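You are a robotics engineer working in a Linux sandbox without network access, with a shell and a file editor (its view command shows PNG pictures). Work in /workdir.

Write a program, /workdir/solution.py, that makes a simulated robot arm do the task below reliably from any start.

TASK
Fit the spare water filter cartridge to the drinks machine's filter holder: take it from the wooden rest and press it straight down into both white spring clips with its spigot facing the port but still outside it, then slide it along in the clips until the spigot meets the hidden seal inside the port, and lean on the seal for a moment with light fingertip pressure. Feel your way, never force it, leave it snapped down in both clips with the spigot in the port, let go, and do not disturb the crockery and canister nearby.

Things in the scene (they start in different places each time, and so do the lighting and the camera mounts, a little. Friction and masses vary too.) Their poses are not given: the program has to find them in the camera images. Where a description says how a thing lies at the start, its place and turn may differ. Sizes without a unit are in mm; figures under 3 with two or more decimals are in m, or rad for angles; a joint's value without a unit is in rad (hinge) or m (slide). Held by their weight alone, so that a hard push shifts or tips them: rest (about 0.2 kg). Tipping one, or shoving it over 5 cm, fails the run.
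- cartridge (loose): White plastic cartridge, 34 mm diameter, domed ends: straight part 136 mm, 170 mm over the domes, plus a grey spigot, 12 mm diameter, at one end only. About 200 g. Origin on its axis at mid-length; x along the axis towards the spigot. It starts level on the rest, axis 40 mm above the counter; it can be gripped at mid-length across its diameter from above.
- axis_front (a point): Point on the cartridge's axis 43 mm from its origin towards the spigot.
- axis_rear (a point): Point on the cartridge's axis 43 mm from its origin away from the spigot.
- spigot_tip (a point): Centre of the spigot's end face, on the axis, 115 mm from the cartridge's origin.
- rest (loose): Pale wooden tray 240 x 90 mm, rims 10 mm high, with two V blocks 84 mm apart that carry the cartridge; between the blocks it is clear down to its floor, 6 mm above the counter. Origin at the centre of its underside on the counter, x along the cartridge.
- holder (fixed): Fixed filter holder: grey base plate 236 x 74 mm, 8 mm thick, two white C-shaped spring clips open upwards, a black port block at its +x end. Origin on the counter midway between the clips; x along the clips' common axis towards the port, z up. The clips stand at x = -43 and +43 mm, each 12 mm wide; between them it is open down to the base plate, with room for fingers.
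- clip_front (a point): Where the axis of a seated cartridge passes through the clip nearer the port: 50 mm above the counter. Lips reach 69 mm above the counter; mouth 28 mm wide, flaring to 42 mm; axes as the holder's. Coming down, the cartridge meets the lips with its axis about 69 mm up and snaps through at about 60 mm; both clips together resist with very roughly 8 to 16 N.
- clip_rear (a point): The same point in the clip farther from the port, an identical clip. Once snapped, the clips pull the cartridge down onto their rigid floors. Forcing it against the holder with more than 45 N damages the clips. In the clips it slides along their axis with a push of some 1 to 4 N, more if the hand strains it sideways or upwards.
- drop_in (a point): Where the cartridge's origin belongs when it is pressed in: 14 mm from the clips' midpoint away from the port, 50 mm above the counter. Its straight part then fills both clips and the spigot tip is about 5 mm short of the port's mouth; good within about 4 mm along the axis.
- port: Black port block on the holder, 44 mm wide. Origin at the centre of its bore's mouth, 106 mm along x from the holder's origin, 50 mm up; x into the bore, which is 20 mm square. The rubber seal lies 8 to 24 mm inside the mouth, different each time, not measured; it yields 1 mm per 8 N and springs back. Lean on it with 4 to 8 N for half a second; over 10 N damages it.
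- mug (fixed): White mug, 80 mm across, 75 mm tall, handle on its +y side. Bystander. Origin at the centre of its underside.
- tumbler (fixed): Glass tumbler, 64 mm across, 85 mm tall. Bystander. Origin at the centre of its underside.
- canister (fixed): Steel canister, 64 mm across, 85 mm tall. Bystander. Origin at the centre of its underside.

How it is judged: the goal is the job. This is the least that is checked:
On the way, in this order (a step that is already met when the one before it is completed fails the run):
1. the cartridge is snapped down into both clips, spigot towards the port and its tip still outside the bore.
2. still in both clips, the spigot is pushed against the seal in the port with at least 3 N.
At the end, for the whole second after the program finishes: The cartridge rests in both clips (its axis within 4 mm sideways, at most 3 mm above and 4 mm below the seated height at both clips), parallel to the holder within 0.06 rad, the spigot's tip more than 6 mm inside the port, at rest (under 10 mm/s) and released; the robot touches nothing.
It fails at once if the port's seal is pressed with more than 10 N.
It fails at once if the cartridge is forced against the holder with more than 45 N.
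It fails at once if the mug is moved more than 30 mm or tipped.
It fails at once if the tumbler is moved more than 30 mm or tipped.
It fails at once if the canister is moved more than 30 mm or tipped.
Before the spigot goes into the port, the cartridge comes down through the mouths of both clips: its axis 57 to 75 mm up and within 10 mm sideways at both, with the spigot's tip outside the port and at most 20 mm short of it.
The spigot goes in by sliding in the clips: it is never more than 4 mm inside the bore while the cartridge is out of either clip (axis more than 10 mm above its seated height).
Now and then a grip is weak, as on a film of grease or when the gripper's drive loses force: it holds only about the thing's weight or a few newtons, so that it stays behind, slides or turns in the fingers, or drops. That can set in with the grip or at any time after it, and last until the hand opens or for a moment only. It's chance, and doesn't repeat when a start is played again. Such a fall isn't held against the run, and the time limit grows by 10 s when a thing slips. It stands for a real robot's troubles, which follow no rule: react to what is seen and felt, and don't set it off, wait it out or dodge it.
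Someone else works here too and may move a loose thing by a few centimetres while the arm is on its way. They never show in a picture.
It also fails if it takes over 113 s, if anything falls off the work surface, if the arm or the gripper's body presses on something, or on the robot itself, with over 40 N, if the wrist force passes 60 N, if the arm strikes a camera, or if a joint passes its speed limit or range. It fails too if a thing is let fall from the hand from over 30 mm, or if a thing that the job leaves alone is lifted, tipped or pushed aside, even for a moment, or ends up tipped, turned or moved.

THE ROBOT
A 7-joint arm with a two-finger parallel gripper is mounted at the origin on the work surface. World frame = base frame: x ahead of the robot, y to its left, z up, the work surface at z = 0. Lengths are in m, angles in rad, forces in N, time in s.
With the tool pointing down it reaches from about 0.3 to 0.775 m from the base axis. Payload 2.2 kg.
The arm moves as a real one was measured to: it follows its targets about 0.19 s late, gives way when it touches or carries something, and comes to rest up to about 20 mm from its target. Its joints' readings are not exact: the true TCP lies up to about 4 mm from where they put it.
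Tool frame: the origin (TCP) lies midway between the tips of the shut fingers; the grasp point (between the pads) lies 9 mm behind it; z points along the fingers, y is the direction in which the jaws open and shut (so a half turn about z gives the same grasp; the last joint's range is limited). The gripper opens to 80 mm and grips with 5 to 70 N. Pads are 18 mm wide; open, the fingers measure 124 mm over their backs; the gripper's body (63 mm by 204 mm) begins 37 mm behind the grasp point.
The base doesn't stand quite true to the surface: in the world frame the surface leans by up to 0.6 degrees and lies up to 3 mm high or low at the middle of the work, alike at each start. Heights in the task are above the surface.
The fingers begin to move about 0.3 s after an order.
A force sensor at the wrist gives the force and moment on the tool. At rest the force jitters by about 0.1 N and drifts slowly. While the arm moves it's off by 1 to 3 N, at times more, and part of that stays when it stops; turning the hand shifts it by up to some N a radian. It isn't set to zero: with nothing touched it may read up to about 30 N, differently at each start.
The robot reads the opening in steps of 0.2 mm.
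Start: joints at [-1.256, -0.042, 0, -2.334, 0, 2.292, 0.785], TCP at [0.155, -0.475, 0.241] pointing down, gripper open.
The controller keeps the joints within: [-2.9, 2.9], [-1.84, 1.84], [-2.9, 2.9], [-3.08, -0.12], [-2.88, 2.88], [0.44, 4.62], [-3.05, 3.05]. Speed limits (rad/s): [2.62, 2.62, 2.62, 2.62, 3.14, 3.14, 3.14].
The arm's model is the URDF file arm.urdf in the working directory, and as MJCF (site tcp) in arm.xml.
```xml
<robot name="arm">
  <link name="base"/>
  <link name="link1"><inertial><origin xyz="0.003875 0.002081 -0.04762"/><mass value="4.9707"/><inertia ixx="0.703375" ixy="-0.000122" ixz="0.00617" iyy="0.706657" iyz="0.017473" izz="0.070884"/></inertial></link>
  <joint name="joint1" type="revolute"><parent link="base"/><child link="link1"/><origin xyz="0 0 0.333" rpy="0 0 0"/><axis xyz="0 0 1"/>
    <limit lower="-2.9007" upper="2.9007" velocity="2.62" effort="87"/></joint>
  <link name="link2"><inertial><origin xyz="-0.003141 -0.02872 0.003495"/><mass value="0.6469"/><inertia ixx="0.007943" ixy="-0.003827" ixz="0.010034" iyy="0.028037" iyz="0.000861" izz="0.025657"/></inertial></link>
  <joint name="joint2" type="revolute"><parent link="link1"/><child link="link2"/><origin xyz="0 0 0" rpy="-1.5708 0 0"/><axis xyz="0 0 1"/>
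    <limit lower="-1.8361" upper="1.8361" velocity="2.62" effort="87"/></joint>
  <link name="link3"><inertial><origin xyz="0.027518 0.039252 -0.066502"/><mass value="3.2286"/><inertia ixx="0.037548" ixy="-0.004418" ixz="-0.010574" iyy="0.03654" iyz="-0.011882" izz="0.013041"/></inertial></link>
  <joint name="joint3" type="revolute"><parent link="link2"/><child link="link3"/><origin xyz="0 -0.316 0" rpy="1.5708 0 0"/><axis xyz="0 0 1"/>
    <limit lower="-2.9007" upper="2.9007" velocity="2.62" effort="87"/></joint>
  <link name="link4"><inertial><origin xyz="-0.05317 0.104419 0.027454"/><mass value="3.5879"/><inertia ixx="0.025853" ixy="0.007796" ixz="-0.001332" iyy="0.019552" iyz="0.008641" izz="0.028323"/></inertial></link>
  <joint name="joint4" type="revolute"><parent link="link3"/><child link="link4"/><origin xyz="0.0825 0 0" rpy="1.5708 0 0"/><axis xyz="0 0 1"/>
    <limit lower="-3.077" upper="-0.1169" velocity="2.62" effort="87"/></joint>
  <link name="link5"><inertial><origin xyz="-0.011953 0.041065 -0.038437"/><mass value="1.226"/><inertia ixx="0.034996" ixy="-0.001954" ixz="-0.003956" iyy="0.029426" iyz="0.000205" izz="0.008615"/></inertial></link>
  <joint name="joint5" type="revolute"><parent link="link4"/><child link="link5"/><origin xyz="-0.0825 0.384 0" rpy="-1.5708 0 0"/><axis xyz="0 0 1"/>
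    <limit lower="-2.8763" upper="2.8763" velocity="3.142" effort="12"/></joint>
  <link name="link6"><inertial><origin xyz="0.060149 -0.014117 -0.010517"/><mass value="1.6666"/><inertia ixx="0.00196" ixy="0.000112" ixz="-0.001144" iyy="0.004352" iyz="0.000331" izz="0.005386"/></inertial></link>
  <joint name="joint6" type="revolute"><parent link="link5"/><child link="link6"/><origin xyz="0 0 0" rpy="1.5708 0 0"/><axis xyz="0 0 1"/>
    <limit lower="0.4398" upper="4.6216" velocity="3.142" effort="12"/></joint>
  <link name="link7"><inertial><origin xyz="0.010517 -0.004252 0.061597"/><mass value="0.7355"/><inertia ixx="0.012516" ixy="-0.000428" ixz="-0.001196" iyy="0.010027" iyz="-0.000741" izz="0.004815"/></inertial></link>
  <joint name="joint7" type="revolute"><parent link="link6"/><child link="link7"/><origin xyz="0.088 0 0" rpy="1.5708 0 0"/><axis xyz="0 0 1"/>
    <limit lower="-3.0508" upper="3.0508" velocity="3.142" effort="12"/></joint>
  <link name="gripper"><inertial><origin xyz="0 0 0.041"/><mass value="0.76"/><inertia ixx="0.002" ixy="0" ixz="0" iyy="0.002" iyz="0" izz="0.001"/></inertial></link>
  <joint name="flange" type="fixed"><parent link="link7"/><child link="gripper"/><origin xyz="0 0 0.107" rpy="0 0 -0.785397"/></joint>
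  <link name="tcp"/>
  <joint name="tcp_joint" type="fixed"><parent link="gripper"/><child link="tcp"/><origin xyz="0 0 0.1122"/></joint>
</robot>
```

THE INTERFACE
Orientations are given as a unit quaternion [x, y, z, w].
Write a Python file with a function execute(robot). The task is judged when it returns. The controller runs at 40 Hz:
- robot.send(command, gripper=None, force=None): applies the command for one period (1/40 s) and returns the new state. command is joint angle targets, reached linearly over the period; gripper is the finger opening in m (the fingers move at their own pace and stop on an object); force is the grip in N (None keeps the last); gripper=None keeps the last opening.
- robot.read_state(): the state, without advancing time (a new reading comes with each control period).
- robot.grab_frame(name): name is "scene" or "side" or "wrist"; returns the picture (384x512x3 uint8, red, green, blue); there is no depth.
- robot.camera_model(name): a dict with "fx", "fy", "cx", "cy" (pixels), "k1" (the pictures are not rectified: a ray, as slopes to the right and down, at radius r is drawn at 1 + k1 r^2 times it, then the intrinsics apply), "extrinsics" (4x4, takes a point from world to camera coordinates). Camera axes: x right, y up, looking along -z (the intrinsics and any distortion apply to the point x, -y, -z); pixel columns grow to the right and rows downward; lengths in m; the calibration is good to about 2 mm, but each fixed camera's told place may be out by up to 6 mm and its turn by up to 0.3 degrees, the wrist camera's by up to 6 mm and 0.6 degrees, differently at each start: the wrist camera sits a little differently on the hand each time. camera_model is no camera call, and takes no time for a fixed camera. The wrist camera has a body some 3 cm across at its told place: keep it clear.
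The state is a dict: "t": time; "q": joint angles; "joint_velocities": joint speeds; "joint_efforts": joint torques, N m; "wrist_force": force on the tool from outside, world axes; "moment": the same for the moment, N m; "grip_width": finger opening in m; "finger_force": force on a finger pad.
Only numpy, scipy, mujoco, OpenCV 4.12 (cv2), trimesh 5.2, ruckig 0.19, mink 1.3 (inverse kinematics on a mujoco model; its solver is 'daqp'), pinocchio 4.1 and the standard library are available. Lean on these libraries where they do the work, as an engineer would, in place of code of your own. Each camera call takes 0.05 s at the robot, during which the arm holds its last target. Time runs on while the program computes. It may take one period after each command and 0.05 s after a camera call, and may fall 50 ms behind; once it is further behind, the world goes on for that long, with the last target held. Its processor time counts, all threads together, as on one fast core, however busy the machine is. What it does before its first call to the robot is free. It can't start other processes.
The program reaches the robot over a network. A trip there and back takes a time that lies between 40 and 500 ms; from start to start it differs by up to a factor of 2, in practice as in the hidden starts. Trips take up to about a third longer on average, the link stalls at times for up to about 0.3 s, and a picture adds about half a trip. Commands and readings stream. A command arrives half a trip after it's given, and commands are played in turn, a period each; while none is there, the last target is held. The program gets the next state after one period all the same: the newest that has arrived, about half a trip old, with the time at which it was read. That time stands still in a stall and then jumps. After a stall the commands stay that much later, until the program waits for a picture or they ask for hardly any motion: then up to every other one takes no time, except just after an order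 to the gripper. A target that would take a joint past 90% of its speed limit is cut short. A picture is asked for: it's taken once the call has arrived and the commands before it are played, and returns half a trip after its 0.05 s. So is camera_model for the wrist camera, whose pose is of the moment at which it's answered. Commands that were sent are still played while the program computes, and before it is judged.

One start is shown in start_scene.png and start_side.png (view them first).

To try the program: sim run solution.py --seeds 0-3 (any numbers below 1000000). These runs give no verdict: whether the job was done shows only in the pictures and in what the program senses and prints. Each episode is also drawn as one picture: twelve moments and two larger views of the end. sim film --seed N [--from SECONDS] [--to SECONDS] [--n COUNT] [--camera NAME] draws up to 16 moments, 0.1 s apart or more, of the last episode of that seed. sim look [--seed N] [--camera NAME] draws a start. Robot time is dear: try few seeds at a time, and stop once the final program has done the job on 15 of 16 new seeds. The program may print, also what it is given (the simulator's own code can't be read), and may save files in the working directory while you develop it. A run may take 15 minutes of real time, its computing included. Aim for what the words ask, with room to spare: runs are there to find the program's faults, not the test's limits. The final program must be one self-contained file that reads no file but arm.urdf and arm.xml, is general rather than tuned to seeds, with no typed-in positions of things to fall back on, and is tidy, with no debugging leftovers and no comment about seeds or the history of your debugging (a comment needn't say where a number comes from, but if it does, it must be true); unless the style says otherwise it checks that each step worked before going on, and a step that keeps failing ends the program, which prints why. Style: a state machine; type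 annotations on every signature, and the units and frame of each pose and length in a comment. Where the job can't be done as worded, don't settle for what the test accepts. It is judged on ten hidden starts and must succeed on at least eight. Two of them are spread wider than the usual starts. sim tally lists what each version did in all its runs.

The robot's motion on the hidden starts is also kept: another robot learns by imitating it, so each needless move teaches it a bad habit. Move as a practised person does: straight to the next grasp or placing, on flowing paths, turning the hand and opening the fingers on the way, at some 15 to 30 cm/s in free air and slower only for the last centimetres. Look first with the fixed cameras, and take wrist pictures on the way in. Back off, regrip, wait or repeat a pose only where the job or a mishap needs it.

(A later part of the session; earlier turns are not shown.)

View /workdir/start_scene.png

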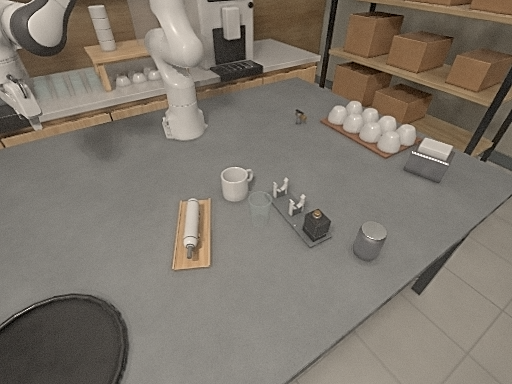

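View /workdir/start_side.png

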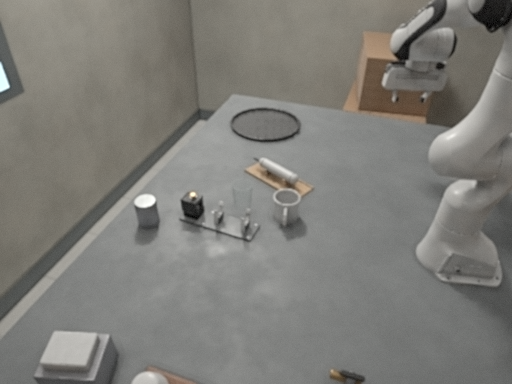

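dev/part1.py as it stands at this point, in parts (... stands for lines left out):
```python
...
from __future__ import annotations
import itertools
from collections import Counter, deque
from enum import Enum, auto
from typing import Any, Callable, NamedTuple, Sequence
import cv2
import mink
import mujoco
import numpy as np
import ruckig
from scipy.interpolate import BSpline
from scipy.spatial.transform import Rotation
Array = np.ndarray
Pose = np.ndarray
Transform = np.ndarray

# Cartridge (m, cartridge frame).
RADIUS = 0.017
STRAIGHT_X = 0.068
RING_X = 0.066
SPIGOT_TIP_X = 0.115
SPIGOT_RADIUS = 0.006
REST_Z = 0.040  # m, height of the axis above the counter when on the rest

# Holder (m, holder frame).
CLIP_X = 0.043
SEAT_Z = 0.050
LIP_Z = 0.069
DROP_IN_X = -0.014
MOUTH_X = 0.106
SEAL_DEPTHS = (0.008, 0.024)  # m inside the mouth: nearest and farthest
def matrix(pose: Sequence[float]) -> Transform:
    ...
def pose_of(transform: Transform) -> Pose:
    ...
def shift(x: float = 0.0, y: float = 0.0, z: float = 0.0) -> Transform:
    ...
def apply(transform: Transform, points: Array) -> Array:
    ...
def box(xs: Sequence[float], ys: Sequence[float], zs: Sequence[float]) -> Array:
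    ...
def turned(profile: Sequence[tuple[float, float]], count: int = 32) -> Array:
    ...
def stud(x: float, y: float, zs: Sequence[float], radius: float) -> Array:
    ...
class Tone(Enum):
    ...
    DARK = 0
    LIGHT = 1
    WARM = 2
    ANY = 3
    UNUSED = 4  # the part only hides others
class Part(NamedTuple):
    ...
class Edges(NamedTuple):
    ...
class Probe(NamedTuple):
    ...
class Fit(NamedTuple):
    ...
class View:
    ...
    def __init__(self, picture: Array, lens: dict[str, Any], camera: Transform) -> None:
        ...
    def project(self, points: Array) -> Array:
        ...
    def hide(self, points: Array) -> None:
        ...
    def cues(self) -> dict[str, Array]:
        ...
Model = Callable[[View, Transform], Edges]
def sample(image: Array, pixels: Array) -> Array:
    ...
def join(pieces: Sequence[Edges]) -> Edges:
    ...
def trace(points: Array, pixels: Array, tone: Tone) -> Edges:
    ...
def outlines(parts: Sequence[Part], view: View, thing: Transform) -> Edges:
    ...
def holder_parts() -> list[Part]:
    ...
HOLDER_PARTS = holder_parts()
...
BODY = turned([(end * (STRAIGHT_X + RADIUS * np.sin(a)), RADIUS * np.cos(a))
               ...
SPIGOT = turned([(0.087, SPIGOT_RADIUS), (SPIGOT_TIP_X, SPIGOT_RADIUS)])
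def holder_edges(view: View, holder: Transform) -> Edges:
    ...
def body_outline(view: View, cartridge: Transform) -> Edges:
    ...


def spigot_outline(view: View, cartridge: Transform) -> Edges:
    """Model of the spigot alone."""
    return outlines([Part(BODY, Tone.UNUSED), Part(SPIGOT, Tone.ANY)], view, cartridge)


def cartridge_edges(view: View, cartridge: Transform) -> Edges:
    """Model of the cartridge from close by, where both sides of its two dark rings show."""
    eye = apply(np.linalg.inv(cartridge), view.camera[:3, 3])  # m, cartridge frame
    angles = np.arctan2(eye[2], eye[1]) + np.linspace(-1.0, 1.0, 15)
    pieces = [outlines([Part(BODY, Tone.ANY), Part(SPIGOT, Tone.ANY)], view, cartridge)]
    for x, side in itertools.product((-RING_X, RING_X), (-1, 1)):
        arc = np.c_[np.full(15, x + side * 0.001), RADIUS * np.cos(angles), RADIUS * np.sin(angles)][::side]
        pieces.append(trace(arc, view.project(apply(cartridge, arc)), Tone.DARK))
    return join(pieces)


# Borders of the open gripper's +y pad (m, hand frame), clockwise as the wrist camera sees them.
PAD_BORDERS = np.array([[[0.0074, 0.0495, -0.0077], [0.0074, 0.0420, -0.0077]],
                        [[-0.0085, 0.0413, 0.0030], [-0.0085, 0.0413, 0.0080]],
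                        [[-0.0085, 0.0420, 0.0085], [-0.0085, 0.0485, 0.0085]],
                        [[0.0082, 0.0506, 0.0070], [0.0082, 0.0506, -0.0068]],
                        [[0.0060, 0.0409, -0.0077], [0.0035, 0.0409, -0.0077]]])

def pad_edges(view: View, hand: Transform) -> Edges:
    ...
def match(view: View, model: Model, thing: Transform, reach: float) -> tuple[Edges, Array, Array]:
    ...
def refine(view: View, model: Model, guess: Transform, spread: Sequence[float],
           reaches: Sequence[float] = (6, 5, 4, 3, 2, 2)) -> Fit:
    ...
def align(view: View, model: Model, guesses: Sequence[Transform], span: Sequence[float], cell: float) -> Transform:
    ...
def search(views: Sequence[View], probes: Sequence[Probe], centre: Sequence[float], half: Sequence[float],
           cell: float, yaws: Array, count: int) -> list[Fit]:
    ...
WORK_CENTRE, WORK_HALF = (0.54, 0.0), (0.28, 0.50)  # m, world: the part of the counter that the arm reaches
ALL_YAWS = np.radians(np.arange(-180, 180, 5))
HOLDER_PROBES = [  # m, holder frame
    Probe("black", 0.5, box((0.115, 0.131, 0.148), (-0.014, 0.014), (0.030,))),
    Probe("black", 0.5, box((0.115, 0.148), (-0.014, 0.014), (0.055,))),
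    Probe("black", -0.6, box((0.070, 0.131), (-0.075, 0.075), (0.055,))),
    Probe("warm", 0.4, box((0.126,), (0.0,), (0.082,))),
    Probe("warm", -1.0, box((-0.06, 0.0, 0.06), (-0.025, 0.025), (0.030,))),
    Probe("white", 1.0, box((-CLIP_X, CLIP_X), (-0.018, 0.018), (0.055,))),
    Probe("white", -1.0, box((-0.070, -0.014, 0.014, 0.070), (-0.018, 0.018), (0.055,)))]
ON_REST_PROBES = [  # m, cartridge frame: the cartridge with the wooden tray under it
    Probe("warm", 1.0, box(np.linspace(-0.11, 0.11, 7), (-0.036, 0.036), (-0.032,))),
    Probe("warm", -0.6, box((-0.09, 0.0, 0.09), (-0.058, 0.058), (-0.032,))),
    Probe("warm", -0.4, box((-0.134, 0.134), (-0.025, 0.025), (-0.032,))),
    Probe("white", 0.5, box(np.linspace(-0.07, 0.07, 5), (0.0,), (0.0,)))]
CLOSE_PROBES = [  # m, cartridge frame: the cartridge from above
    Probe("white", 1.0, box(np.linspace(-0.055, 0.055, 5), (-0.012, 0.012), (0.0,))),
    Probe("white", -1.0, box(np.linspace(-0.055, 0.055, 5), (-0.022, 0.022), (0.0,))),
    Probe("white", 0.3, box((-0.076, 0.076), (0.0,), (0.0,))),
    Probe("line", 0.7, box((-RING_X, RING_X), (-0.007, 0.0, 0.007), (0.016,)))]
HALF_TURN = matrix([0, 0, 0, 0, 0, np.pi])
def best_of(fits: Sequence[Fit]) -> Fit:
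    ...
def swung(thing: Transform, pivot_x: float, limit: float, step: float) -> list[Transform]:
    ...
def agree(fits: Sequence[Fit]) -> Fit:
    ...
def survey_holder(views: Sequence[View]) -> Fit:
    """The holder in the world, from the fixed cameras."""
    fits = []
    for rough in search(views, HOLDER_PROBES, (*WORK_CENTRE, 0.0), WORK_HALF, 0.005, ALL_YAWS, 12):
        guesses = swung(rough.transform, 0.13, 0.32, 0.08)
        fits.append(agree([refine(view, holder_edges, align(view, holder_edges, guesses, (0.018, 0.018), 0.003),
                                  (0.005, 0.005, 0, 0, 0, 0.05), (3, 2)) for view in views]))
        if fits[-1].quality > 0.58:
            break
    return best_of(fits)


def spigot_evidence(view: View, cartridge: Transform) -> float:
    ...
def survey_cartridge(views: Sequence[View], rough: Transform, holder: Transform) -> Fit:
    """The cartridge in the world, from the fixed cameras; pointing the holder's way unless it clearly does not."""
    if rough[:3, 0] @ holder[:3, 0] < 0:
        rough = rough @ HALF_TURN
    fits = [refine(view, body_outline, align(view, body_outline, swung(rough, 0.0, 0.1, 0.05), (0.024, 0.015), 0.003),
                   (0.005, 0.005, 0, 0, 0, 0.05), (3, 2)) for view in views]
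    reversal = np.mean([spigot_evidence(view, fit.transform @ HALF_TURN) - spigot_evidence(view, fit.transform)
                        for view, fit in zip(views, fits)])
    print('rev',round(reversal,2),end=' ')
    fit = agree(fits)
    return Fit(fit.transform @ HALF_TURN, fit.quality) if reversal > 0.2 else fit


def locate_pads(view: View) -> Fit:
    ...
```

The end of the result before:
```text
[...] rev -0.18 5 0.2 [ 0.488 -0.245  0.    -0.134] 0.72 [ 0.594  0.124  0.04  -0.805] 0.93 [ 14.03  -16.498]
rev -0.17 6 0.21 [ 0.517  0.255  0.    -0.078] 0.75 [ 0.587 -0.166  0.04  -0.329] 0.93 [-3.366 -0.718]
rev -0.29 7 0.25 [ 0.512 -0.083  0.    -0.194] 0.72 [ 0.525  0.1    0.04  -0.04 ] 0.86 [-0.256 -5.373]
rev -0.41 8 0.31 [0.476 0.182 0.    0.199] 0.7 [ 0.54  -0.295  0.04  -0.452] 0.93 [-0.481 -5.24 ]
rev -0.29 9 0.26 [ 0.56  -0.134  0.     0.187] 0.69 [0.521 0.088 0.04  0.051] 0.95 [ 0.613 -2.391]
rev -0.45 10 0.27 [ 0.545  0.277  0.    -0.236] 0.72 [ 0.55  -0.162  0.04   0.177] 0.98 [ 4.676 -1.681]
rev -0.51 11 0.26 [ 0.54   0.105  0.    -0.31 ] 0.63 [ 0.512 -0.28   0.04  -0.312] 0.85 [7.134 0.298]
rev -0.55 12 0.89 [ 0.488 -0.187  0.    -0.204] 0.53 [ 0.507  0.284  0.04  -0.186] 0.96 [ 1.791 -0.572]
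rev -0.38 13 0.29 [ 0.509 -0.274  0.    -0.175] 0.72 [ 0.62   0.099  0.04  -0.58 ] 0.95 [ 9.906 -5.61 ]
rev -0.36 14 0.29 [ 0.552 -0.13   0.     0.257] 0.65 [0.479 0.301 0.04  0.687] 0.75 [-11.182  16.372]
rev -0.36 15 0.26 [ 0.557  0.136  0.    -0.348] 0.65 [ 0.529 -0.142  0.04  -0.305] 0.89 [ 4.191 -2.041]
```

```bash
cd /workdir/dev; python - <<'E'
s=open('part1.py').read()
s=s.replace("RING_X = 0.066","RING_X = 0.0645").replace("    print('rev',round(reversal,2),end=' ')\n","").replace("ALL_YAWS, 12)","ALL_YAWS, 8)").replace("> 0.58","> 0.55")
s+='''

def level(thing: Transform) -> Transform:
    """A thing's place and heading, without its roll and pitch."""
    return matrix(pose_of(thing) * [1, 1, 1, 0, 0, 1])


def locate_cartridge(view: View, guess: Transform, half: float) -> Fit:
    """The loose cartridge in a wrist picture, within half (m) of a guess (world)."""
    fits = []
    for rough in search([view], CLOSE_PROBES, guess[:3, 3], (half, half), 0.002, ALL_YAWS[:36], 4):
        start = rough.transform if rough.transform[:3, 0] @ guess[:3, 0] > 0 else rough.transform @ HALF_TURN
        fits.append(refine(view, cartridge_edges, start, (0.01, 0.01, 0.01, 0, 0.03, 0.1), (8, 6, 4, 3, 2, 2)))
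        if fits[-1].quality > 0.7:
            break
    return best_of(fits)


def track_cartridge(view: View, guess: Transform) -> Fit:
    """The cartridge between the fingers: where it is expected, or else slid or turned along the pads."""
    fit = refine(view, cartridge_edges, guess, (0.004, 0.003, 0.003, 0, 0.003, 0.03), (10, 6, 4, 2, 2))
    if fit.quality > 0.7 and refine(view, ring_edges, fit.transform, np.zeros(6), ()).quality > 0.6:
        return fit
    fits = [fit]
    for pitch in np.arange(-0.5, 0.51, 0.1):
        guesses = [level(guess) @ matrix([0, 0, z, 0, pitch, 0]) for z in np.arange(-0.009, 0.0091, 0.003)]
        fits.append(refine(view, cartridge_edges, align(view, cartridge_edges, guesses, (0.04, 0.0), 0.001),
                           (0.004, 0.003, 0.005, 0, 0.1, 0.03), (8, 5, 3, 2)))
    return best_of(fits)


def locate_holder(view: View, guess: Transform) -> Fit:
    """The holder in a wrist picture, near a guess (world)."""
    rough = align(view, holder_edges, swung(guess, 0.08, 0.18, 0.03), (0.021, 0.021), 0.0015)
    return refine(view, holder_edges, rough, (0.005, 0.005, 0.005, 0.004, 0.004, 0.05))
'''
a=s.index("def cartridge_edges"); b=s.index("# Borders of")
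s=s[:a]+'''def ring_edges(view: View, cartridge: Transform) -> Edges:
    """Model of the two dark rings round the cartridge: both sides of each, where it faces the camera."""
    eye = apply(np.linalg.inv(cartridge), view.camera[:3, 3])  # m, cartridge frame
    angles = np.arctan2(eye[2], eye[1]) + np.linspace(-1.0, 1.0, 15)
    arcs = [np.c_[np.full(15, x + side * 0.001), RADIUS * np.cos(angles), RADIUS * np.sin(angles)][::side]
            for x, side in itertools.product((-RING_X, RING_X), (-1, 1))]
    return join([trace(arc, view.project(apply(cartridge, arc)), Tone.DARK) for arc in arcs])


def cartridge_edges(view: View, cartridge: Transform) -> Edges:
    """Model of the cartridge from close by."""
    outline = outlines([Part(BODY, Tone.ANY), Part(SPIGOT, Tone.ANY)], view, cartridge)
    return join([outline, ring_edges(view, cartridge)])


'''+s[b:]
open('part1.py','w').write(s)
E
cat > part2.py <<'E'


# ----------------------------------------------------------------------------------------------------- arm

PERIOD = 0.025  # s
OPEN = 0.080    # m, finger opening
TCP_TO_HAND = matrix([0, 0, -0.009, np.pi, 0, 0])  # the hand in the tool frame

# The arm acts as springs to its targets, at the joints and at the tool, working against sag and joint friction.
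JOINT_STIFFNESS = np.diag([40.0, 30.0, 50.0, 25.0, 35.0, 25.0, 10.0])  # N m/rad
TOOL_STIFFNESS = np.diag([400.0] * 3 + [15.0] * 3)                     # N/m, N m/rad
JOINT_FRICTION = np.array([0.75, 1.05, 0.6, 0.85, 0.5, 0.70, 0.52])    # N m
JOINT_BIAS = np.array([-0.17, 0.0, 0.1, -0.45, 0.0, -0.22, 0.0])       # N m
SAG_WEIGHT = 3.8                                                       # N at the tool
NO_PUSH = np.zeros(6)


class Abort(Exception):
    """The job cannot go on; the message says why."""


class Arm:
    """Moves the hand in the world, leading its joint targets by what sag and friction would hold back."""

    def __init__(self, robot: Any) -> None:
        self.model = mujoco.MjModel.from_xml_path("arm.xml")
        self.planned = mink.Configuration(self.model)
        self.sensed = mink.Configuration(self.model)
        self.reach_task = mink.FrameTask("tcp", "site", position_cost=1.0, orientation_cost=0.3)
        self.elbow_task = mink.DampingTask(self.model, [1e-3, 1e-3, 1.0, 1e-3, 1e-3, 1e-3, 1e-3])
        self.limits = [mink.ConfigurationLimit(self.model, min_distance_from_limits=0.08)]
        self.robot = robot
        self.state = robot.read_state()
        self.history: deque[dict[str, Any]] = deque([self.state], maxlen=80)
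        self.planned.update(self.state["q"])
        self.goal: Pose = pose_of(self.hand())  # hand in world
        self.heading = np.zeros(7)              # per joint, -1 to 1: which way it last went
        self.drag = np.zeros(7)                 # the same, rate-limited
        self.awake = 0.0                        # 0 to 1: fades the lead in
        self.load = 0.0                         # N, weight carried
        self.push = NO_PUSH                     # N and N m, world axes: what the hand is to exert
        self.order: dict[str, float] = {}       # gripper order to go with the next command

    def hand(self) -> Transform:
        """The hand in the world, by the joint readings."""
        self.sensed.update(self.state["q"])
        return self.sensed.get_transform_frame_to_world("tcp", "site").as_matrix() @ TCP_TO_HAND

    def recent(self, key: str, seconds: float) -> Array:
        """The readings of the last seconds."""
        return np.array([state[key] for state in self.history if state["t"] >= self.state["t"] - seconds])

    def force(self, seconds: float = 0.06) -> Array:
        """Mean wrist force (N, world axes, not zeroed) over the last seconds."""
        return self.recent("wrist_force", seconds).mean(axis=0)

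    def note(self, state: dict[str, Any]) -> None:
        """Take in a reading."""
        if state["t"] > self.state["t"]:
            self.history.append(state)
        self.state = state

    def step(self) -> None:
        """Send one period's command for the present goal and push."""
        before = self.planned.q
        self.reach_task.set_target(mink.SE3.from_matrix(matrix(self.goal) @ np.linalg.inv(TCP_TO_HAND)))
        for _ in range(2):
            tasks = [self.reach_task, self.elbow_task]
            self.planned.integrate_inplace(mink.solve_ik(self.planned, tasks, 1.0, "daqp", limits=self.limits), 1.0)
        self.heading = np.clip(self.heading + (self.planned.q - before) / 0.0006, -1, 1)
        self.drag += np.clip(self.heading - self.drag, -0.25, 0.25)
        self.awake = min(self.awake + 0.1, 1.0)
        jacobian = np.zeros((6, 7))
        mujoco.mj_jacSite(self.model, self.planned.data, jacobian[:3], jacobian[3:], self.model.site("tcp").id)
        torque = JOINT_BIAS + JOINT_FRICTION * self.drag + jacobian[2] * (SAG_WEIGHT + self.load) + self.push @ jacobian
        lead = np.linalg.solve(JOINT_STIFFNESS + jacobian.T @ TOOL_STIFFNESS @ jacobian, torque)
        self.note(self.robot.send(self.planned.q + self.awake * lead, **self.order))
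        self.order = {}

    def hold(self, seconds: float, until: Callable[[], bool] = bool) -> bool:
        """Stay for some seconds; True if that was cut short because a condition was met."""
        for _ in range(round(seconds / PERIOD)):
            self.step()
            if until():
                return True
        return False

    def reachable(self, hand: Transform) -> Pose:
        """Pose of the hand (world), its yaw unwrapped to suit the last joint's range."""
        pose = pose_of(hand)
        middle = np.arctan2(pose[1], pose[0]) + np.pi / 4
        pose[5] = middle + (pose[5] - middle + np.pi) % (2 * np.pi) - np.pi
        return pose

    def move(self, corners: Sequence[Pose], speed: float = 0.28, until: Callable[[], bool] = bool) -> bool:
        """Sweep past corners (hand in world) to the last one at up to speed (m/s); False if a condition stopped it."""
        points = np.vstack([self.goal, *corners])
        degree = min(2, len(points) - 1)
        knots = np.r_[np.zeros(degree), np.linspace(0, 1, len(points) - degree + 1), np.ones(degree)]
        path = BSpline(knots, points, degree)(np.linspace(0, 1, 400))
        strides = np.diff(path, axis=0) * [1, 1, 1, 0.22, 0.22, 0.22]  # m: a turn counts as at this radius
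        stations = np.r_[0, np.cumsum(np.linalg.norm(strides, axis=1) + 1e-9)]
        request, timing = ruckig.InputParameter(1), ruckig.Trajectory(1)
        request.current_position, request.target_position = [0.0], [stations[-1]]
        request.max_velocity, request.max_acceleration, request.max_jerk = [speed], [0.7], [3.0]
        ruckig.Ruckig(1).calculate(request, timing)
        for time in np.arange(PERIOD, timing.duration + PERIOD, PERIOD):
            station = timing.at_time(min(time, timing.duration))[0][0]
            self.goal = np.array([np.interp(station, stations, column) for column in path.T])
            self.step()
            if until():
                return False
        return True

    def relax(self, seconds: float = 0.4) -> None:
        """Ease off: make the goal where the hand is, and let the push fade."""
        start, push, here = self.goal, self.push, self.reachable(self.hand())
        for share in np.linspace(0, 1, round(seconds / PERIOD) + 1)[1:]:
            self.goal, self.push = start + share * (here - start), push * (1 - share)
            self.heading = np.zeros(7)
            self.step()

    def picture(self, camera: str) -> Array:
        """A picture from one of the cameras."""
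        picture = self.robot.grab_frame(camera)
        self.note(self.robot.read_state())
        return picture
E
cat > part3.py <<'E'


def execute(robot):
    np.set_printoptions(precision=1,suppress=True,linewidth=200)
    def P(n,f): print(round(arm.state['t'],2),n,pose_of(f.transform)*1e3,round(f.quality,2),'err',(pose_of(arm.hand())-arm.goal)*1e3)
    arm=Arm(robot); inv=np.linalg.inv
    vs=[]
    for n in ("scene","side"):
        m=robot.camera_model(n); vs.append(View(arm.picture(n),m,inv(m['extrinsics'])))
    lens=robot.camera_model("wrist"); mount=inv(arm.hand())@inv(lens['extrinsics'])
    h=survey_holder(vs); c=survey_cartridge(vs,search(vs,ON_REST_PROBES,(*WORK_CENTRE,REST_Z),WORK_HALF,.005,ALL_YAWS[:36],1)[0].transform,h.transform); P('h',h);P('c',c)
    g=arm.reachable(c.transform@shift(0.012,0,.125)); mid=(g+arm.goal)/2; mid[:2]*=max(1,.47/np.hypot(*mid[:2]))
    arm.move([mid,g]); arm.hold(.3); im=arm.picture('wrist'); f=locate_pads(View(im,lens,mount)); P('pads',f); mount=inv(f.transform)@mount
    c=locate_cartridge(View(im,lens,arm.hand()@mount),c.transform,.08); P('c',c)
    G=level(c.transform)@shift(.002,0,.002)
    arm.move([arm.reachable(G@shift(z=.06)),arm.reachable(G@shift(z=.03)),arm.reachable(G)],.18); arm.hold(.25)
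    im=arm.picture('wrist'); f=track_cartridge(View(im,lens,mount),inv(arm.hand())@level(c.transform)); P('pre',f)
    arm.order=dict(gripper=0.0,force=55.); arm.hold(2,lambda: arm.state['finger_force']>40); print(arm.state['grip_width'])
    held=f.transform.copy(); held=matrix(pose_of(held)*[1,0,1,0,1,0])
    side=apply(inv(h.transform),c.transform[:3,3])[1]>0
    g=arm.reachable(h.transform@shift(.025,.075 if side else -.125,.2)); arm.load=2
    a=arm.goal.copy(); a[2]=.11; b=a.copy(); b[2]=.2
    arm.move([a,b,g]); arm.hold(.3); im=arm.picture('wrist'); f=track_cartridge(View(im,lens,mount),held); P('held',f); held=f.transform
    v=View(im,lens,arm.hand()@mount); v.hide(apply(arm.hand()@held,BODY))
    for sg in(-1,1): v.hide(apply(arm.hand(),np.vstack([box((-.01,.01),(sg*.017,sg*.033),(-.009,.009)),box((-.012,.012),(sg*.025,sg*.045),(.037,))])))
    v.hide(apply(arm.hand(),box((.01,.03),(-.04,.04),(.04,.05))))
    h=locate_holder(v,h.transform); P('h',h); H=level(h.transform@shift(.04,0,.05))@shift(-.04,0,-.05)
    at=lambda z: arm.reachable(H@shift(DROP_IN_X,0,z)@inv(held))
    arm.move([at(.16),at(.115),at(.080)],.2); arm.hold(.3); im=arm.picture('wrist'); f=track_cartridge(View(im,lens,mount),held); P('held',f); held=f.transform
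    arm.hold(.2); zero=arm.force(.2); rel=lambda: pose_of(inv(H)@arm.hand()@held); F=lambda: H[:3,:3].T@(arm.force()-zero)
    def L(n): print(round(arm.state['t'],2),n,rel()*1e3,F(),arm.push[:3],(arm.state['moment']-m0)*100)
    m0=arm.state['moment']
    L('hover')
    e=at(.069)-pose_of(arm.hand()); arm.move([arm.goal+e],.03)
    depth=arm.goal[2]
    for i in range(200):
        depth-=.018*PERIOD; arm.goal[2]+=.15*(min(arm.hand()[2,3],arm.goal[2])-arm.goal[2]); arm.push=np.r_[0,0,520*(depth-arm.goal[2]),0,0,0]; arm.step()
        if i%4==0: L('press')
        if F()[2]>28 or (rel()[2]<.054 and F()[2]>6): break
    arm.relax(); L('relax'); im=arm.picture('wrist'); f=track_cartridge(View(im,lens,mount),held); P('held',f); held=f.transform; L('seated')
    for i in range(500):
        arm.goal[:3]+=H[:3,0]*.003*PERIOD; arm.push=arm.push+np.r_[H[:3,:3]@(F()*[0,1,1]),0,0,0]*PERIOD*.8; arm.step()
        if i%6==0: L('slide')
        if F()[0]<-5.5: break
    for i in range(12): arm.hold(.15); L('lean')
    im=arm.picture('wrist'); f=track_cartridge(View(im,lens,mount),held); P('held',f)
    arm.relax(); arm.load=0; arm.order=dict(gripper=OPEN)
    for i in range(8): arm.hold(.15); L('open'); print(arm.state['grip_width'])
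    arm.move([arm.goal+[0,0,.06,0,0,0],arm.reachable(H@shift(.03,0,.17))]); arm.hold(.3); im=arm.picture('wrist'); v=View(im,lens,arm.hand()@mount)
    c=locate_cartridge(v,H@shift(.005,0,.05),.03); P('c',c); v.hide(apply(c.transform,BODY)); h=locate_holder(v,H); P('h',h); print(pose_of(inv(h.transform)@c.transform)*1e3)
E
cat > rec.py <<'E'


import pickle as _pk
_execute=execute
class _Rec:
    def __init__(s,r): s.r=r; s.log=[]; s.pics=[]; s.models={}
    def send(s,c,**k):
        st=s.r.send(c,**k); a=_ARM[0]; s.log.append(dict(st,cmd=np.array(c),k=k,goal=a.goal.copy(),push=a.push.copy(),qd=a.planned.q,drag=a.drag.copy(),load=a.load)); return st
    def read_state(s): return s.r.read_state()
    def grab_frame(s,n):
        im=s.r.grab_frame(n); s.pics.append(dict(name=n,im=im,s=s.r.read_state(),n=len(s.log))); return im
    def camera_model(s,n):
        s.models[n]=s.r.camera_model(n); return s.models[n]
_ARM=[]; _i=Arm.__init__
def _init(s,r): _ARM.append(s); _i(s,r)
Arm.__init__=_init
def execute(robot):
    r=_Rec(robot)
    try: _execute(r)
    finally:
        k=int(abs(r.models["scene"]["extrinsics"][0][3])*1e7); print("key",k)
        _pk.dump((r.log,r.pics,r.models),open(f"/workdir/data/key_{k}.pkl","wb"))
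E
cat > go.sh <<'E'
#!/bin/bash
cd /workdir; cat dev/part1.py dev/part2.py dev/part3.py > solution.py; cat solution.py $2 dev/rec.py > dev/run.py
sim run dev/run.py --seeds $1 > out.txt; cat out.txt >> dev/all.txt; cat out.txt
python - <<'P'
import re,os
for b in re.split(r'(?m)^seed (?=\d+:)',open('out.txt').read())[1:]:
    k=re.search(r'key (\d+)',b)
    if k: os.rename(f'data/key_{k[1]}.pkl',f'data/r{b.split(":")[0]}.pkl')
P
E
chmod +x go.sh; ./go.sh 0
```

```text
seed 0: ran (38.5 s, 1.4 s of it while the program computed)
  peaks (forces smoothed over 0.04 s; joint_speed as a share of its limit): {'wrist_N': 32.39, 'joint_speed': 0.4}
  printed:
    0.98 h [ 542.5  181.9    0.     0.     0.  -358.5] 0.56 err [ 0.  0. -0.  0.  0.  0.]
    0.98 c [ 513.5 -114.2   40.     0.     0.   348.4] 0.95 err [ 0.  0. -0.  0.  0.  0.]
    5.33 pads [-4.2 -0.3  1.2  1.6  0.   3.8] 0.88 err [ 0.9  0.5 -0.5 -0.7 -1.2 -0.2]
    5.33 c [ 519.6 -120.3   44.    -0.     8.6  343.4] 0.94 err [ 0.9  0.5 -0.5 -0.7 -1.2 -0.2]
    7.38 pre [ 1.1  0.1  0.4 -0.3 -1.7  1.3] 0.76 err [-0.7 -0.8 -2.3  0.3  0.5 -1.2]
    0.033441
    11.48 held [-0.2  0.1 -1.   0.  -1.3 -4.3] 0.68 err [-0.7  1.7 -0.8  0.1  1.3  2.6]
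    11.48 h [ 544.9  179.7    0.1    0.8    1.5 -352.5] 0.51 err [-0.7  1.7 -0.8  0.1  1.3  2.6]
    14.28 held [-0.3 -0.3  0.   0.3  4.2 -2.3] 0.74 err [-1.9  0.3 -3.5 -4.6  2.1  1.8]
    14.71 hover [-15.9  -0.7  77.6  -4.3   7.5   3.8] [ 0.  0. -0.] [0. 0. 0.] [0. 0. 0.]
    15.25 press [-15.9  -0.7  77.6  -4.3   7.6   3.8] [-0.  -0.   0.1] [ 0.   0.  -0.2] [ 2.  -0.1  1. ]
    15.33 press [-15.9  -0.7  77.6  -4.3   7.5   3.7] [-0.  0.  0.] [ 0.   0.  -1.2] [ 2.5  0.8 -1.9]
    15.45 press [-15.9  -0.7  77.5  -4.2   7.3   2.9] [-0.1 -0.1  0.5] [ 0.   0.  -2.1] [-1.1  4.7  0.5]
    15.55 press [-15.5  -0.7  77.2  -3.    5.9   1.6] [-0.4 -1.   1.5] [ 0.  0. -3.] [-15.   13.4   3.1]
    15.65 press [-14.6  -1.2  76.3  -1.7   4.4  -0.3] [ 0.2 -0.9  1.6] [ 0.  0. -4.] [-13.7   9.8   3.8]
    15.77 press [-13.7  -2.1  74.7  -1.    3.4  -2.5] [ 0.3 -0.3  2. ] [ 0.   0.  -4.9] [-6.1  4.8 11.5]
    15.87 press [-13.6  -2.1  74.   -0.3   2.6  -2.7] [-0.  -0.8  3. ] [ 0.   0.  -5.9] [-19.5   8.4  13. ]
    15.97 press [-13.5  -2.2  73.9  -0.3   2.6  -2.7] [-0.1 -0.9  3.4] [ 0.   0.  -6.8] [-17.6   6.2  13.3]
    16.07 press [-13.5  -2.2  73.6  -0.3   2.5  -2.8] [ 0.1 -0.9  4. ] [ 0.   0.  -7.7] [-18.4   2.7  12.1]
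    16.16 press [-13.5  -2.2  73.2  -0.1   2.3  -2.8] [ 0.2 -0.8  4.5] [ 0.   0.  -8.7] [-20.6   1.5  14.7]
    16.26 press [-13.5  -2.2  72.8   0.    2.2  -2.8] [ 0.2 -0.9  5.2] [ 0.   0.  -9.6] [-20.1   1.   12.5]
    16.34 press [-13.5  -2.2  72.4   0.1   2.1  -2.8] [ 0.2 -1.   5.8] [  0.    0.  -10.5] [-20.1  -1.5  13.7]
    16.4 press [-13.6  -2.2  72.2   0.1   2.   -2.8] [ 0.2 -1.   6.2] [  0.    0.  -11.4] [-18.7  -1.8  12.9]
    16.57 press [-13.6  -2.3  71.4   0.3   1.9  -2.8] [ 0.3 -0.6  6.9] [  0.    0.  -12.2] [-16.7  -6.4  12.9]
    16.66 press [-13.6  -2.3  70.9   0.3   1.8  -2.8] [ 0.4 -0.6  7.1] [  0.    0.  -12.9] [-15.3  -8.5  13.3]
    16.76 press [-13.7  -2.3  70.1   0.3   1.7  -2.8] [ 0.3 -0.2  7.4] [  0.    0.  -13.6] [-10.6 -12.2  15.2]
    16.85 press [-13.7  -2.4  69.1   0.2   1.9  -2.8] [0.6 0.1 7.5] [  0.    0.  -14.2] [ -4.9 -16.2  15. ]
    16.91 press [-13.8  -2.4  68.4   0.    2.1  -2.8] [0.7 0.3 7.2] [  0.    0.  -14.6] [  0.  -17.7  14.6]
    16.95 press [-13.8  -2.5  67.7  -0.2   2.3  -2.8] [0.8 0.4 6.9] [  0.    0.  -15.3] [  5.3 -20.   15.1]
    17.05 press [-14.   -2.6  65.4  -1.    3.3  -2.8] [0.7 1.3 5.6] [  0.    0.  -15.7] [ 30.3 -29.   15.9]
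    17.18 press [-15.   -2.8  59.9  -3.4   6.7  -2.1] [0.8 3.2 1.1] [  0.    0.  -15.4] [ 61.8 -38.   17.4]
    17.37 press [-16.   -2.6  55.9  -4.8   9.2  -0.8] [-0.9  1.1  5.7] [  0.    0.  -14.2] [30.3 11.2  6.6]
    17.43 press [-16.   -2.6  55.9  -4.9   9.2  -0.8] [-1.   1.   6.4] [  0.    0.  -13.7] [27.8 14.   6.5]
    17.54 press [-16.   -2.6  55.8  -4.9   9.2  -0.8] [-1.3  0.8  7.4] [  0.    0.  -13.9] [27.2 19.6  5.8]
    17.64 press [-16.   -2.6  55.8  -4.9   9.3  -0.8] [-1.5  0.7  8.5] [  0.    0.  -14.5] [26.  23.9  5.1]
    17.74 press [-16.   -2.6  55.8  -4.9   9.3  -0.9] [-1.8  0.6  9.5] [  0.    0.  -15.2] [25.3 27.4  5. ]
    17.84 press [-16.   -2.6  55.7  -4.9   9.3  -0.8] [-2.2  0.2 10.8] [  0.   0. -16.] [17.9 47.7  6.1]
    17.94 press [-16.   -2.6  55.7  -4.9   9.2  -0.9] [-3.  -0.4 12.3] [  0.    0.  -16.9] [10.9 65.4  4.8]
    18.07 press [-16.   -2.6  55.7  -4.9   9.3  -0.9] [-3.5 -0.8 14. ] [  0.    0.  -17.8] [ 7.  79.2  5.6]
    18.18 press [-16.   -2.6  55.7  -4.9   9.3  -0.9] [-3.8 -1.  15. ] [  0.    0.  -18.7] [ 4.8 85.2  5.7]
    18.27 press [-16.   -2.6  55.6  -5.    9.3  -0.8] [-4.1 -1.2 16.1] [  0.    0.  -19.6] [ 4.4 91.   5.6]
    18.38 press [-16.   -2.6  55.6  -5.    9.4  -0.8] [-4.3 -1.3 17.1] [  0.    0.  -20.5] [ 2.6 94.4  5.1]
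    18.38 press [-16.   -2.6  55.6  -5.    9.4  -0.8] [-4.3 -1.3 17.1] [  0.    0.  -21.4] [ 2.6 94.4  5.1]
    18.53 press [-16.   -2.7  55.6  -5.    9.4  -0.9] [-4.6 -1.5 18.7] [  0.    0.  -22.4] [ -0.8 103.3   4.9]
    18.68 press [-16.1  -2.7  55.5  -5.1   9.5  -0.8] [-4.8 -1.7 20. ] [  0.    0.  -23.3] [ -0.5 109.2   5.3]
    18.77 press [-16.1  -2.7  55.5  -5.1   9.5  -0.9] [-5.1 -1.9 21. ] [  0.    0.  -24.2] [ -3.1 116.1   7.5]
    18.87 press [-16.1  -2.7  55.5  -5.2   9.6  -0.8] [-5.2 -2.  21.9] [  0.    0.  -25.1] [ -4.8 119.9   5.1]
    18.97 press [-16.1  -2.7  55.4  -5.2   9.6  -0.9] [-5.4 -2.2 23. ] [  0.   0. -26.] [ -7.1 125.6   6.2]
    19.02 press [-16.1  -2.7  55.4  -5.2   9.6  -0.9] [-5.5 -2.3 23.5] [  0.   0. -27.] [ -8.1 129.9   5.2]
    19.11 press [-16.1  -2.7  55.4  -5.2   9.7  -0.9] [-5.7 -2.4 24.4] [  0.    0.  -27.9] [ -9.6 132.4   5.2]
    19.27 press [-16.1  -2.7  55.4  -5.3   9.7  -0.8] [-6.1 -2.6 26.1] [  0.    0.  -28.8] [-11.6 142.7   5. ]
    19.38 press [-16.1  -2.7  55.3  -5.3   9.8  -0.8] [-6.3 -2.7 27. ] [  0.    0.  -29.7] [-11.7 147.9   5.4]
    19.48 press [-16.1  -2.7  55.3  -5.3   9.8  -0.8] [-6.5 -2.9 28. ] [  0.    0.  -30.6] [-14.4 153.5   6.3]
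    19.86 relax [-16.2  -2.8  55.2  -5.4   9.9  -0.9] [-7.2 -3.4 32. ] [ 0.  0. -0.] [-21.2 174.1   6.9]
    20.5 held [ 0.2 -0.3  0.5  0.1 12.4  0.5] 0.68 err [ 0.3  0.1  0.7  0.8 -1.   0. ]
    20.5 seated [-15.5  -2.5  56.5  -4.7  17.    1.9] [-0.2  1.4  0.8] [ 0.  0. -0.] [29.4 -7.1  6.8]
    20.69 slide [-15.5  -2.6  56.5  -4.7  17.    1.9] [-0.2  1.4  1. ] [0. 0. 0.] [31.2 -7.6  7.7]
    20.81 slide [-15.4  -2.6  56.5  -4.7  17.    1.9] [-0.3  1.3  0.8] [0.1 0.2 0.1] [30.1 -7.2  8.5]
    21.02 slide [-15.5  -2.6  56.5  -4.7  17.    1.9] [-0.3  1.4  0.8] [0.1 0.3 0.2] [31.5 -6.4  6.3]
    21.17 slide [-15.4  -2.6  56.5  -4.7  17.    1.9] [-0.4  1.4  0.8] [0.2 0.5 0.3] [31.1 -6.9  8.1]
    21.29 slide [-15.4  -2.5  56.6  -4.7  17.    2. ] [-0.4  1.3  0.7] [0.2 0.6 0.4] [28.2 -1.   6.9]
    21.41 slide [-15.4  -2.6  56.6  -5.2  17.6   2.7] [-0.2  1.1  0.1] [0.3 0.8 0.5] [17.3 -8.6  5.3]
    21.6 slide [-15.4  -2.5  56.7  -5.7  18.2   3. ] [-0.1  0.9 -0.2] [0.3 0.9 0.5] [15.3 -6.2  4.6]
    21.76 slide [-15.4  -2.5  56.7  -5.9  18.5   3.2] [-0.2  0.8 -0.2] [0.4 1.  0.4] [17.5 -3.8  6.5]
    21.9 slide [-15.3  -2.4  56.7  -6.2  18.8   3.7] [-0.3  0.6 -0.2] [0.4 1.1 0.4] [12.5 -0.6  4.6]
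    22.03 slide [-15.   -2.4  56.8  -6.3  19.    3.9] [-0.4  0.6 -0.2] [0.4 1.1 0.4] [12.7 -0.5  5.9]
    22.15 slide [-14.7  -2.4  56.8  -6.4  19.    4. ] [-0.4  0.6 -0.3] [0.4 1.2 0.3] [11.2 -0.9  5.3]
    22.35 slide [-14.2  -2.3  56.8  -6.3  19.    4. ] [-0.5  0.6 -0.3] [0.5 1.3 0.3] [11.2  1.2  8. ]
    22.51 slide [-13.7  -2.3  56.7  -6.3  19.    4. ] [-0.5  0.4 -0.2] [0.5 1.3 0.3] [8.6 1.8 5.1]
    22.65 slide [-13.4  -2.3  56.7  -6.3  19.    4. ] [-0.5  0.3 -0.2] [0.5 1.4 0.3] [8.1 1.7 5.8]
    22.79 slide [-13.1  -2.3  56.7  -6.3  19.    4. ] [-0.4  0.3 -0.2] [0.5 1.4 0.2] [9.3 2.2 7.8]
    22.9 slide [-12.8  -2.2  56.7  -6.3  19.    4. ] [-0.4  0.4 -0.2] [0.5 1.4 0.2] [7.1 2.2 6.6]
    23.12 slide [-12.2  -2.2  56.7  -6.3  19.    4. ] [-0.5  0.1 -0.1] [0.5 1.5 0.2] [4.2 3.5 6.8]
    23.26 slide [-11.8  -2.2  56.7  -6.3  19.    4. ] [-0.6  0.1 -0.1] [0.5 1.5 0.2] [5.3 2.7 6.3]
    23.38 slide [-11.4  -2.2  56.7  -6.3  19.    4. ] [-0.5  0.2 -0.1] [0.6 1.5 0.2] [3.2 2.1 7. ]
    23.57 slide [-10.8  -2.2  56.7  -6.3  19.    4. ] [-0.5  0.2 -0.1] [0.6 1.5 0.2] [2.5 3.9 5.7]
    23.71 slide [-10.5  -2.2  56.7  -6.3  19.    4. ] [-0.6 -0.1 -0. ] [0.6 1.5 0.2] [1.9 3.8 6.1]
    23.76 slide [-10.3  -2.2  56.7  -6.3  19.    4. ] [-0.6 -0.1 -0. ] [0.6 1.5 0.2] [2.  5.2 7. ]
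    24.01 slide [-9.6 -2.2 56.7 -6.3 19.   4. ] [-0.6 -0.1 -0.1] [0.6 1.5 0.1] [2.  3.2 7.1]
    24.06 slide [-9.4 -2.2 56.7 -6.3 19.   4. ] [-0.6 -0.1 -0.2] [0.6 1.5 0.1] [1.6 1.9 6.2]
    24.3 slide [-8.7 -2.2 56.7 -6.3 19.   4. ] [-0.3 -0.  -0.1] [0.5 1.5 0.1] [1.1 2.6 7.2]
    24.47 slide [-8.2 -2.2 56.7 -6.3 19.   4. ] [-0.5 -0.1  0. ] [0.5 1.5 0.1] [0.1 3.3 6. ]
    24.62 slide [-7.8 -2.2 56.7 -6.3 19.   4. ] [-0.5  0.1  0.1] [0.5 1.5 0.1] [0.9 2.  5.3]
    24.75 slide [-7.5 -2.2 56.7 -6.3 19.1  4.1] [-0.8 -0.  -0. ] [0.5 1.5 0.1] [1.5 2.5 7. ]
    24.86 slide [-7.2 -2.2 56.7 -6.3 19.1  4.1] [-0.7  0.1 -0. ] [0.5 1.5 0.1] [1.9 3.6 6.6]
    24.98 slide [-6.8 -2.2 56.7 -6.3 19.   4.1] [-0.6  0.  -0.1] [0.5 1.5 0.1] [3.2 2.9 6.9]
    25.22 slide [-6.1 -2.1 56.7 -6.3 19.   4.1] [-0.5 -0.  -0. ] [0.5 1.5 0.1] [2.5 3.1 8.1]
    25.34 slide [-5.7 -2.2 56.7 -6.3 19.1  4.1] [-0.6  0.  -0. ] [0.5 1.5 0.1] [2.5 4.3 5.8]
    25.46 slide [-5.4 -2.2 56.7 -6.3 19.1  4.1] [-0.6  0.1 -0.1] [0.5 1.5 0.1] [1.4 1.9 6. ]
    25.65 slide [-4.8 -2.2 56.7 -6.3 19.1  4.1] [-0.5 -0.1  0. ] [0.5 1.5 0.1] [2.5 3.6 5.5]
    25.78 slide [-4.4 -2.2 56.7 -6.3 19.1  4.1] [-0.5  0.1  0.2] [0.5 1.5 0.1] [3.7 2.2 5.6]
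    25.78 slide [-4.4 -2.2 56.7 -6.3 19.1  4.1] [-0.5  0.1  0.2] [0.6 1.5 0.1] [3.7 2.2 5.6]
    26.12 slide [-3.4 -2.2 56.6 -6.3 19.1  4.1] [-0.5 -0.1  0.2] [0.6 1.5 0.1] [1.7 4.2 6.4]
    26.18 slide [-3.2 -2.2 56.7 -6.3 19.1  4.1] [-0.5 -0.   0. ] [0.5 1.5 0.2] [1.1 3.  7. ]
    26.4 slide [-2.6 -2.1 56.6 -6.3 19.1  4.1] [-0.5 -0.1  0. ] [0.5 1.5 0.2] [2.8 3.9 7.9]
    26.57 slide [-2.1 -2.1 56.7 -6.3 19.1  4.2] [-0.6 -0.1 -0.1] [0.5 1.5 0.2] [1.8 3.8 6.1]
    26.67 slide [-1.8 -2.2 56.7 -6.3 19.1  4.2] [-0.6 -0.1 -0.1] [0.5 1.5 0.1] [-0.2  4.1  8.2]
    26.86 slide [-1.2 -2.2 56.7 -6.3 19.1  4.2] [-0.6 -0.2 -0.1] [0.5 1.4 0.1] [0.9 4.5 7.8]
    26.92 slide [-1.  -2.2 56.7 -6.3 19.1  4.2] [-0.6 -0.1 -0.1] [0.5 1.4 0.1] [2.  3.  5.8]
    27.17 slide [-0.3 -2.2 56.7 -6.3 19.2  4.3] [-0.5 -0.1 -0.2] [0.5 1.4 0.1] [2.4 3.2 5.6]
    27.27 slide [ 0.  -2.2 56.7 -6.3 19.2  4.2] [-0.5  0.  -0.2] [0.5 1.4 0.1] [2.5 5.1 6.6]
    27.48 slide [ 0.2 -2.2 56.7 -6.8 19.8  4.3] [-0.9  0.1 -0. ] [0.5 1.4 0.1] [ 5.7 10.4  5.6]
    27.58 slide [ 0.2 -2.2 56.7 -7.  20.1  4.3] [-1.   0.   0.1] [0.5 1.4 0.1] [ 5.4 13.4  6.2]
    27.77 slide [ 0.3 -2.2 56.7 -7.5 20.7  4.4] [-1.3  0.   0.1] [0.5 1.4 0.1] [ 7.  18.4  6.8]
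    27.92 slide [ 0.3 -2.2 56.7 -7.9 21.2  4.4] [-1.5 -0.1  0.2] [0.5 1.4 0.1] [ 8.  20.8  6.9]
    28.06 slide [ 0.4 -2.2 56.7 -8.3 21.6  4.5] [-1.8 -0.   0.4] [0.5 1.4 0.1] [ 9.9 27.9  4.5]
    28.16 slide [ 0.4 -2.2 56.7 -8.5 21.9  4.5] [-2.  -0.   0.3] [0.5 1.4 0.2] [11.3 29.5  4.8]
    28.32 slide [ 0.5 -2.2 56.7 -8.9 22.5  4.6] [-2.3  0.   0.4] [0.5 1.4 0.2] [12.4 32.8  5.6]
    28.42 slide [ 0.5 -2.2 56.7 -9.2 22.8  4.6] [-2.5 -0.1  0.6] [0.5 1.4 0.3] [13.5 35.4  4.6]
    28.42 slide [ 0.5 -2.2 56.7 -9.2 22.8  4.6] [-2.5 -0.1  0.6] [0.5 1.4 0.3] [13.5 35.4  4.6]
    28.82 slide [  0.6  -2.2  56.7 -10.2  24.2   4.7] [-3.  -0.   0.5] [0.5 1.4 0.4] [17.3 44.7  3.7]
    28.95 slide [  0.6  -2.2  56.7 -10.5  24.6   4.8] [-3.1 -0.1  0.6] [0.5 1.4 0.5] [18.3 49.7  3.8]
    29.05 slide [  0.7  -2.2  56.7 -10.7  24.8   4.8] [-3.2 -0.   0.7] [0.5 1.4 0.6] [19.4 51.4  2.3]
    29.27 slide [  0.7  -2.2  56.7 -11.3  25.6   4.8] [-3.5 -0.1  0.5] [0.5 1.4 0.6] [21.5 59.2  3.6]
    29.41 slide [  0.8  -2.2  56.7 -11.7  26.    4.9] [-3.7 -0.2  0.6] [0.5 1.4 0.7] [20.7 59.9  2.2]
    29.56 slide [  0.8  -2.2  56.7 -12.   26.5   5. ] [-4.1 -0.1  0.5] [0.5 1.3 0.8] [23.9 65.1  1.4]
    29.72 slide [  0.9  -2.3  56.7 -12.5  27.1   5.1] [-4.2 -0.1  0.5] [0.5 1.3 0.8] [26.7 69.1  2. ]
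    29.86 slide [  0.9  -2.3  56.7 -12.8  27.5   5.1] [-4.5 -0.   0.6] [0.5 1.3 0.9] [28.4 72.1  0.9]
    30.02 slide [  1.   -2.3  56.8 -13.2  28.1   5.2] [-4.7 -0.   0.5] [0.5 1.3 1. ] [29.3 75.2  1.5]
    30.15 slide [  1.   -2.3  56.8 -13.6  28.5   5.2] [-4.9 -0.1  0.6] [0.5 1.3 1. ] [30.  80.   0.1]
    30.15 slide [  1.   -2.3  56.8 -13.6  28.5   5.2] [-4.9 -0.1  0.6] [0.5 1.3 1.1] [30.  80.   0.1]
    30.47 slide [  1.1  -2.3  56.8 -14.4  29.6   5.3] [-5.3 -0.1  0.6] [0.5 1.3 1.2] [33.4 87.5 -0.7]
    30.58 slide [  1.1  -2.3  56.8 -14.7  30.    5.4] [-5.5 -0.2  0.6] [0.5 1.3 1.2] [33.6 90.  -0.4]
    30.77 lean [  1.2  -2.3  56.8 -15.2  30.7   5.5] [-5.8 -0.1  0.6] [0.5 1.3 1.2] [36.6 95.8  0.4]
    30.84 lean [  1.2  -2.3  56.8 -15.4  30.9   5.5] [-5.9 -0.1  0.6] [0.5 1.3 1.2] [37.6 97.8 -1. ]
    31.0 lean [  1.3  -2.3  56.8 -15.8  31.4   5.5] [-6.2 -0.2  0.7] [0.5 1.3 1.2] [ 37.  103.3  -0.5]
    31.22 lean [  1.3  -2.3  56.8 -16.4  32.2   5.7] [-6.4 -0.2  0.7] [0.5 1.3 1.2] [ 40.8 107.6  -3. ]
    31.37 lean [  1.4  -2.3  56.8 -16.7  32.6   5.7] [-6.6 -0.2  0.7] [0.5 1.3 1.2] [ 41.5 107.6  -0.7]
    31.51 lean [  1.3  -2.3  56.8 -16.8  32.7   5.7] [-6.5 -0.1  0.7] [0.5 1.3 1.2] [ 40.4 108.6  -1. ]
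    31.62 lean [  1.4  -2.3  56.8 -16.8  32.7   5.7] [-6.5 -0.2  0.7] [0.5 1.3 1.2] [ 43.6 110.1  -0.9]
    31.82 lean [  1.4  -2.3  56.8 -16.8  32.7   5.7] [-6.5 -0.1  0.7] [0.5 1.3 1.2] [ 41.8 109.6  -2.3]
    31.82 lean [  1.4  -2.3  56.8 -16.8  32.7   5.7] [-6.5 -0.1  0.7] [0.5 1.3 1.2] [ 41.8 109.6  -2.3]
    32.1 lean [  1.4  -2.3  56.9 -16.8  32.7   5.7] [-6.5 -0.2  0.6] [0.5 1.3 1.2] [ 42.3 109.7  -1.3]
    32.25 lean [  1.4  -2.3  56.9 -16.8  32.7   5.7] [-6.5 -0.1  0.6] [0.5 1.3 1.2] [ 40.9 109.1  -1. ]
    32.42 lean [  1.4  -2.3  56.9 -16.8  32.7   5.7] [-6.6 -0.1  0.7] [0.5 1.3 1.2] [ 40.9 108.7  -2.3]
    33.04 held [ -0.3  -0.3   0.1   0.  -16.8  -1.7] 0.7 err [-11.8   4.8   1.1 -11.2  14.7   3.9]
    33.79 open [  1.4  -2.4  56.8 -16.8  32.7   5.7] [-6.5 -0.2  0.6] [0. 0. 0.] [ 41.8 108.   -3.7]
    0.033127
    33.94 open [  1.3  -2.4  56.8 -17.   33.    5.7] [-5.8 -0.1  0.9] [0. 0. 0.] [36.4 88.2 -0.3]
    0.033127
    34.11 open [  0.7  -2.4  56.8 -17.3  33.4   6.2] [-2.7  0.2  0.8] [0. 0. 0.] [17.9 23.9  2.2]
    0.033127
    34.23 open [  0.5  -2.5  56.7 -17.6  33.7   6.3] [-1.   0.6  1.3] [0. 0. 0.] [15.4 -9.4  2.8]
    0.033127
    34.35 open [  0.4  -2.5  56.7 -17.6  33.7   6.4] [-0.8  0.7  1.6] [0. 0. 0.] [15.5 -7.8  1.9]
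    0.033127
    34.5 open [  0.5  -2.4  56.8 -17.4  33.5   6.4] [0.3 1.1 2. ] [0. 0. 0.] [ 19.7 -18.1   1.3]
    0.040035
    34.64 open [  0.5  -2.4  57.  -17.3  33.4   6.4] [0.2 0.9 1.9] [0. 0. 0.] [ 18.9 -15.7  -0.9]
    0.053694
    34.86 open [  0.5  -2.4  57.  -17.3  33.4   6.4] [0.3 1.  1.9] [0. 0. 0.] [ 18.3 -14.3  -0.9]
    0.07536
    36.91 c [ 545.   176.3   57.5   -0.    -8.3 -350.8] 0.82 err [ 0.7 -1.7  3.7  2.7 -4.1 -1.8]
    36.91 h [ 544.6  177.     5.2    1.     3.  -347.6] 0.78 err [ 0.7 -1.7  3.7  2.7 -4.1 -1.8]
    [  0.4  -0.5  52.3  -0.9 -11.3  -3.2]
    key 2959226
seed 0 drawn, picture: /workdir/pics/film_18_0.png
1 run
```

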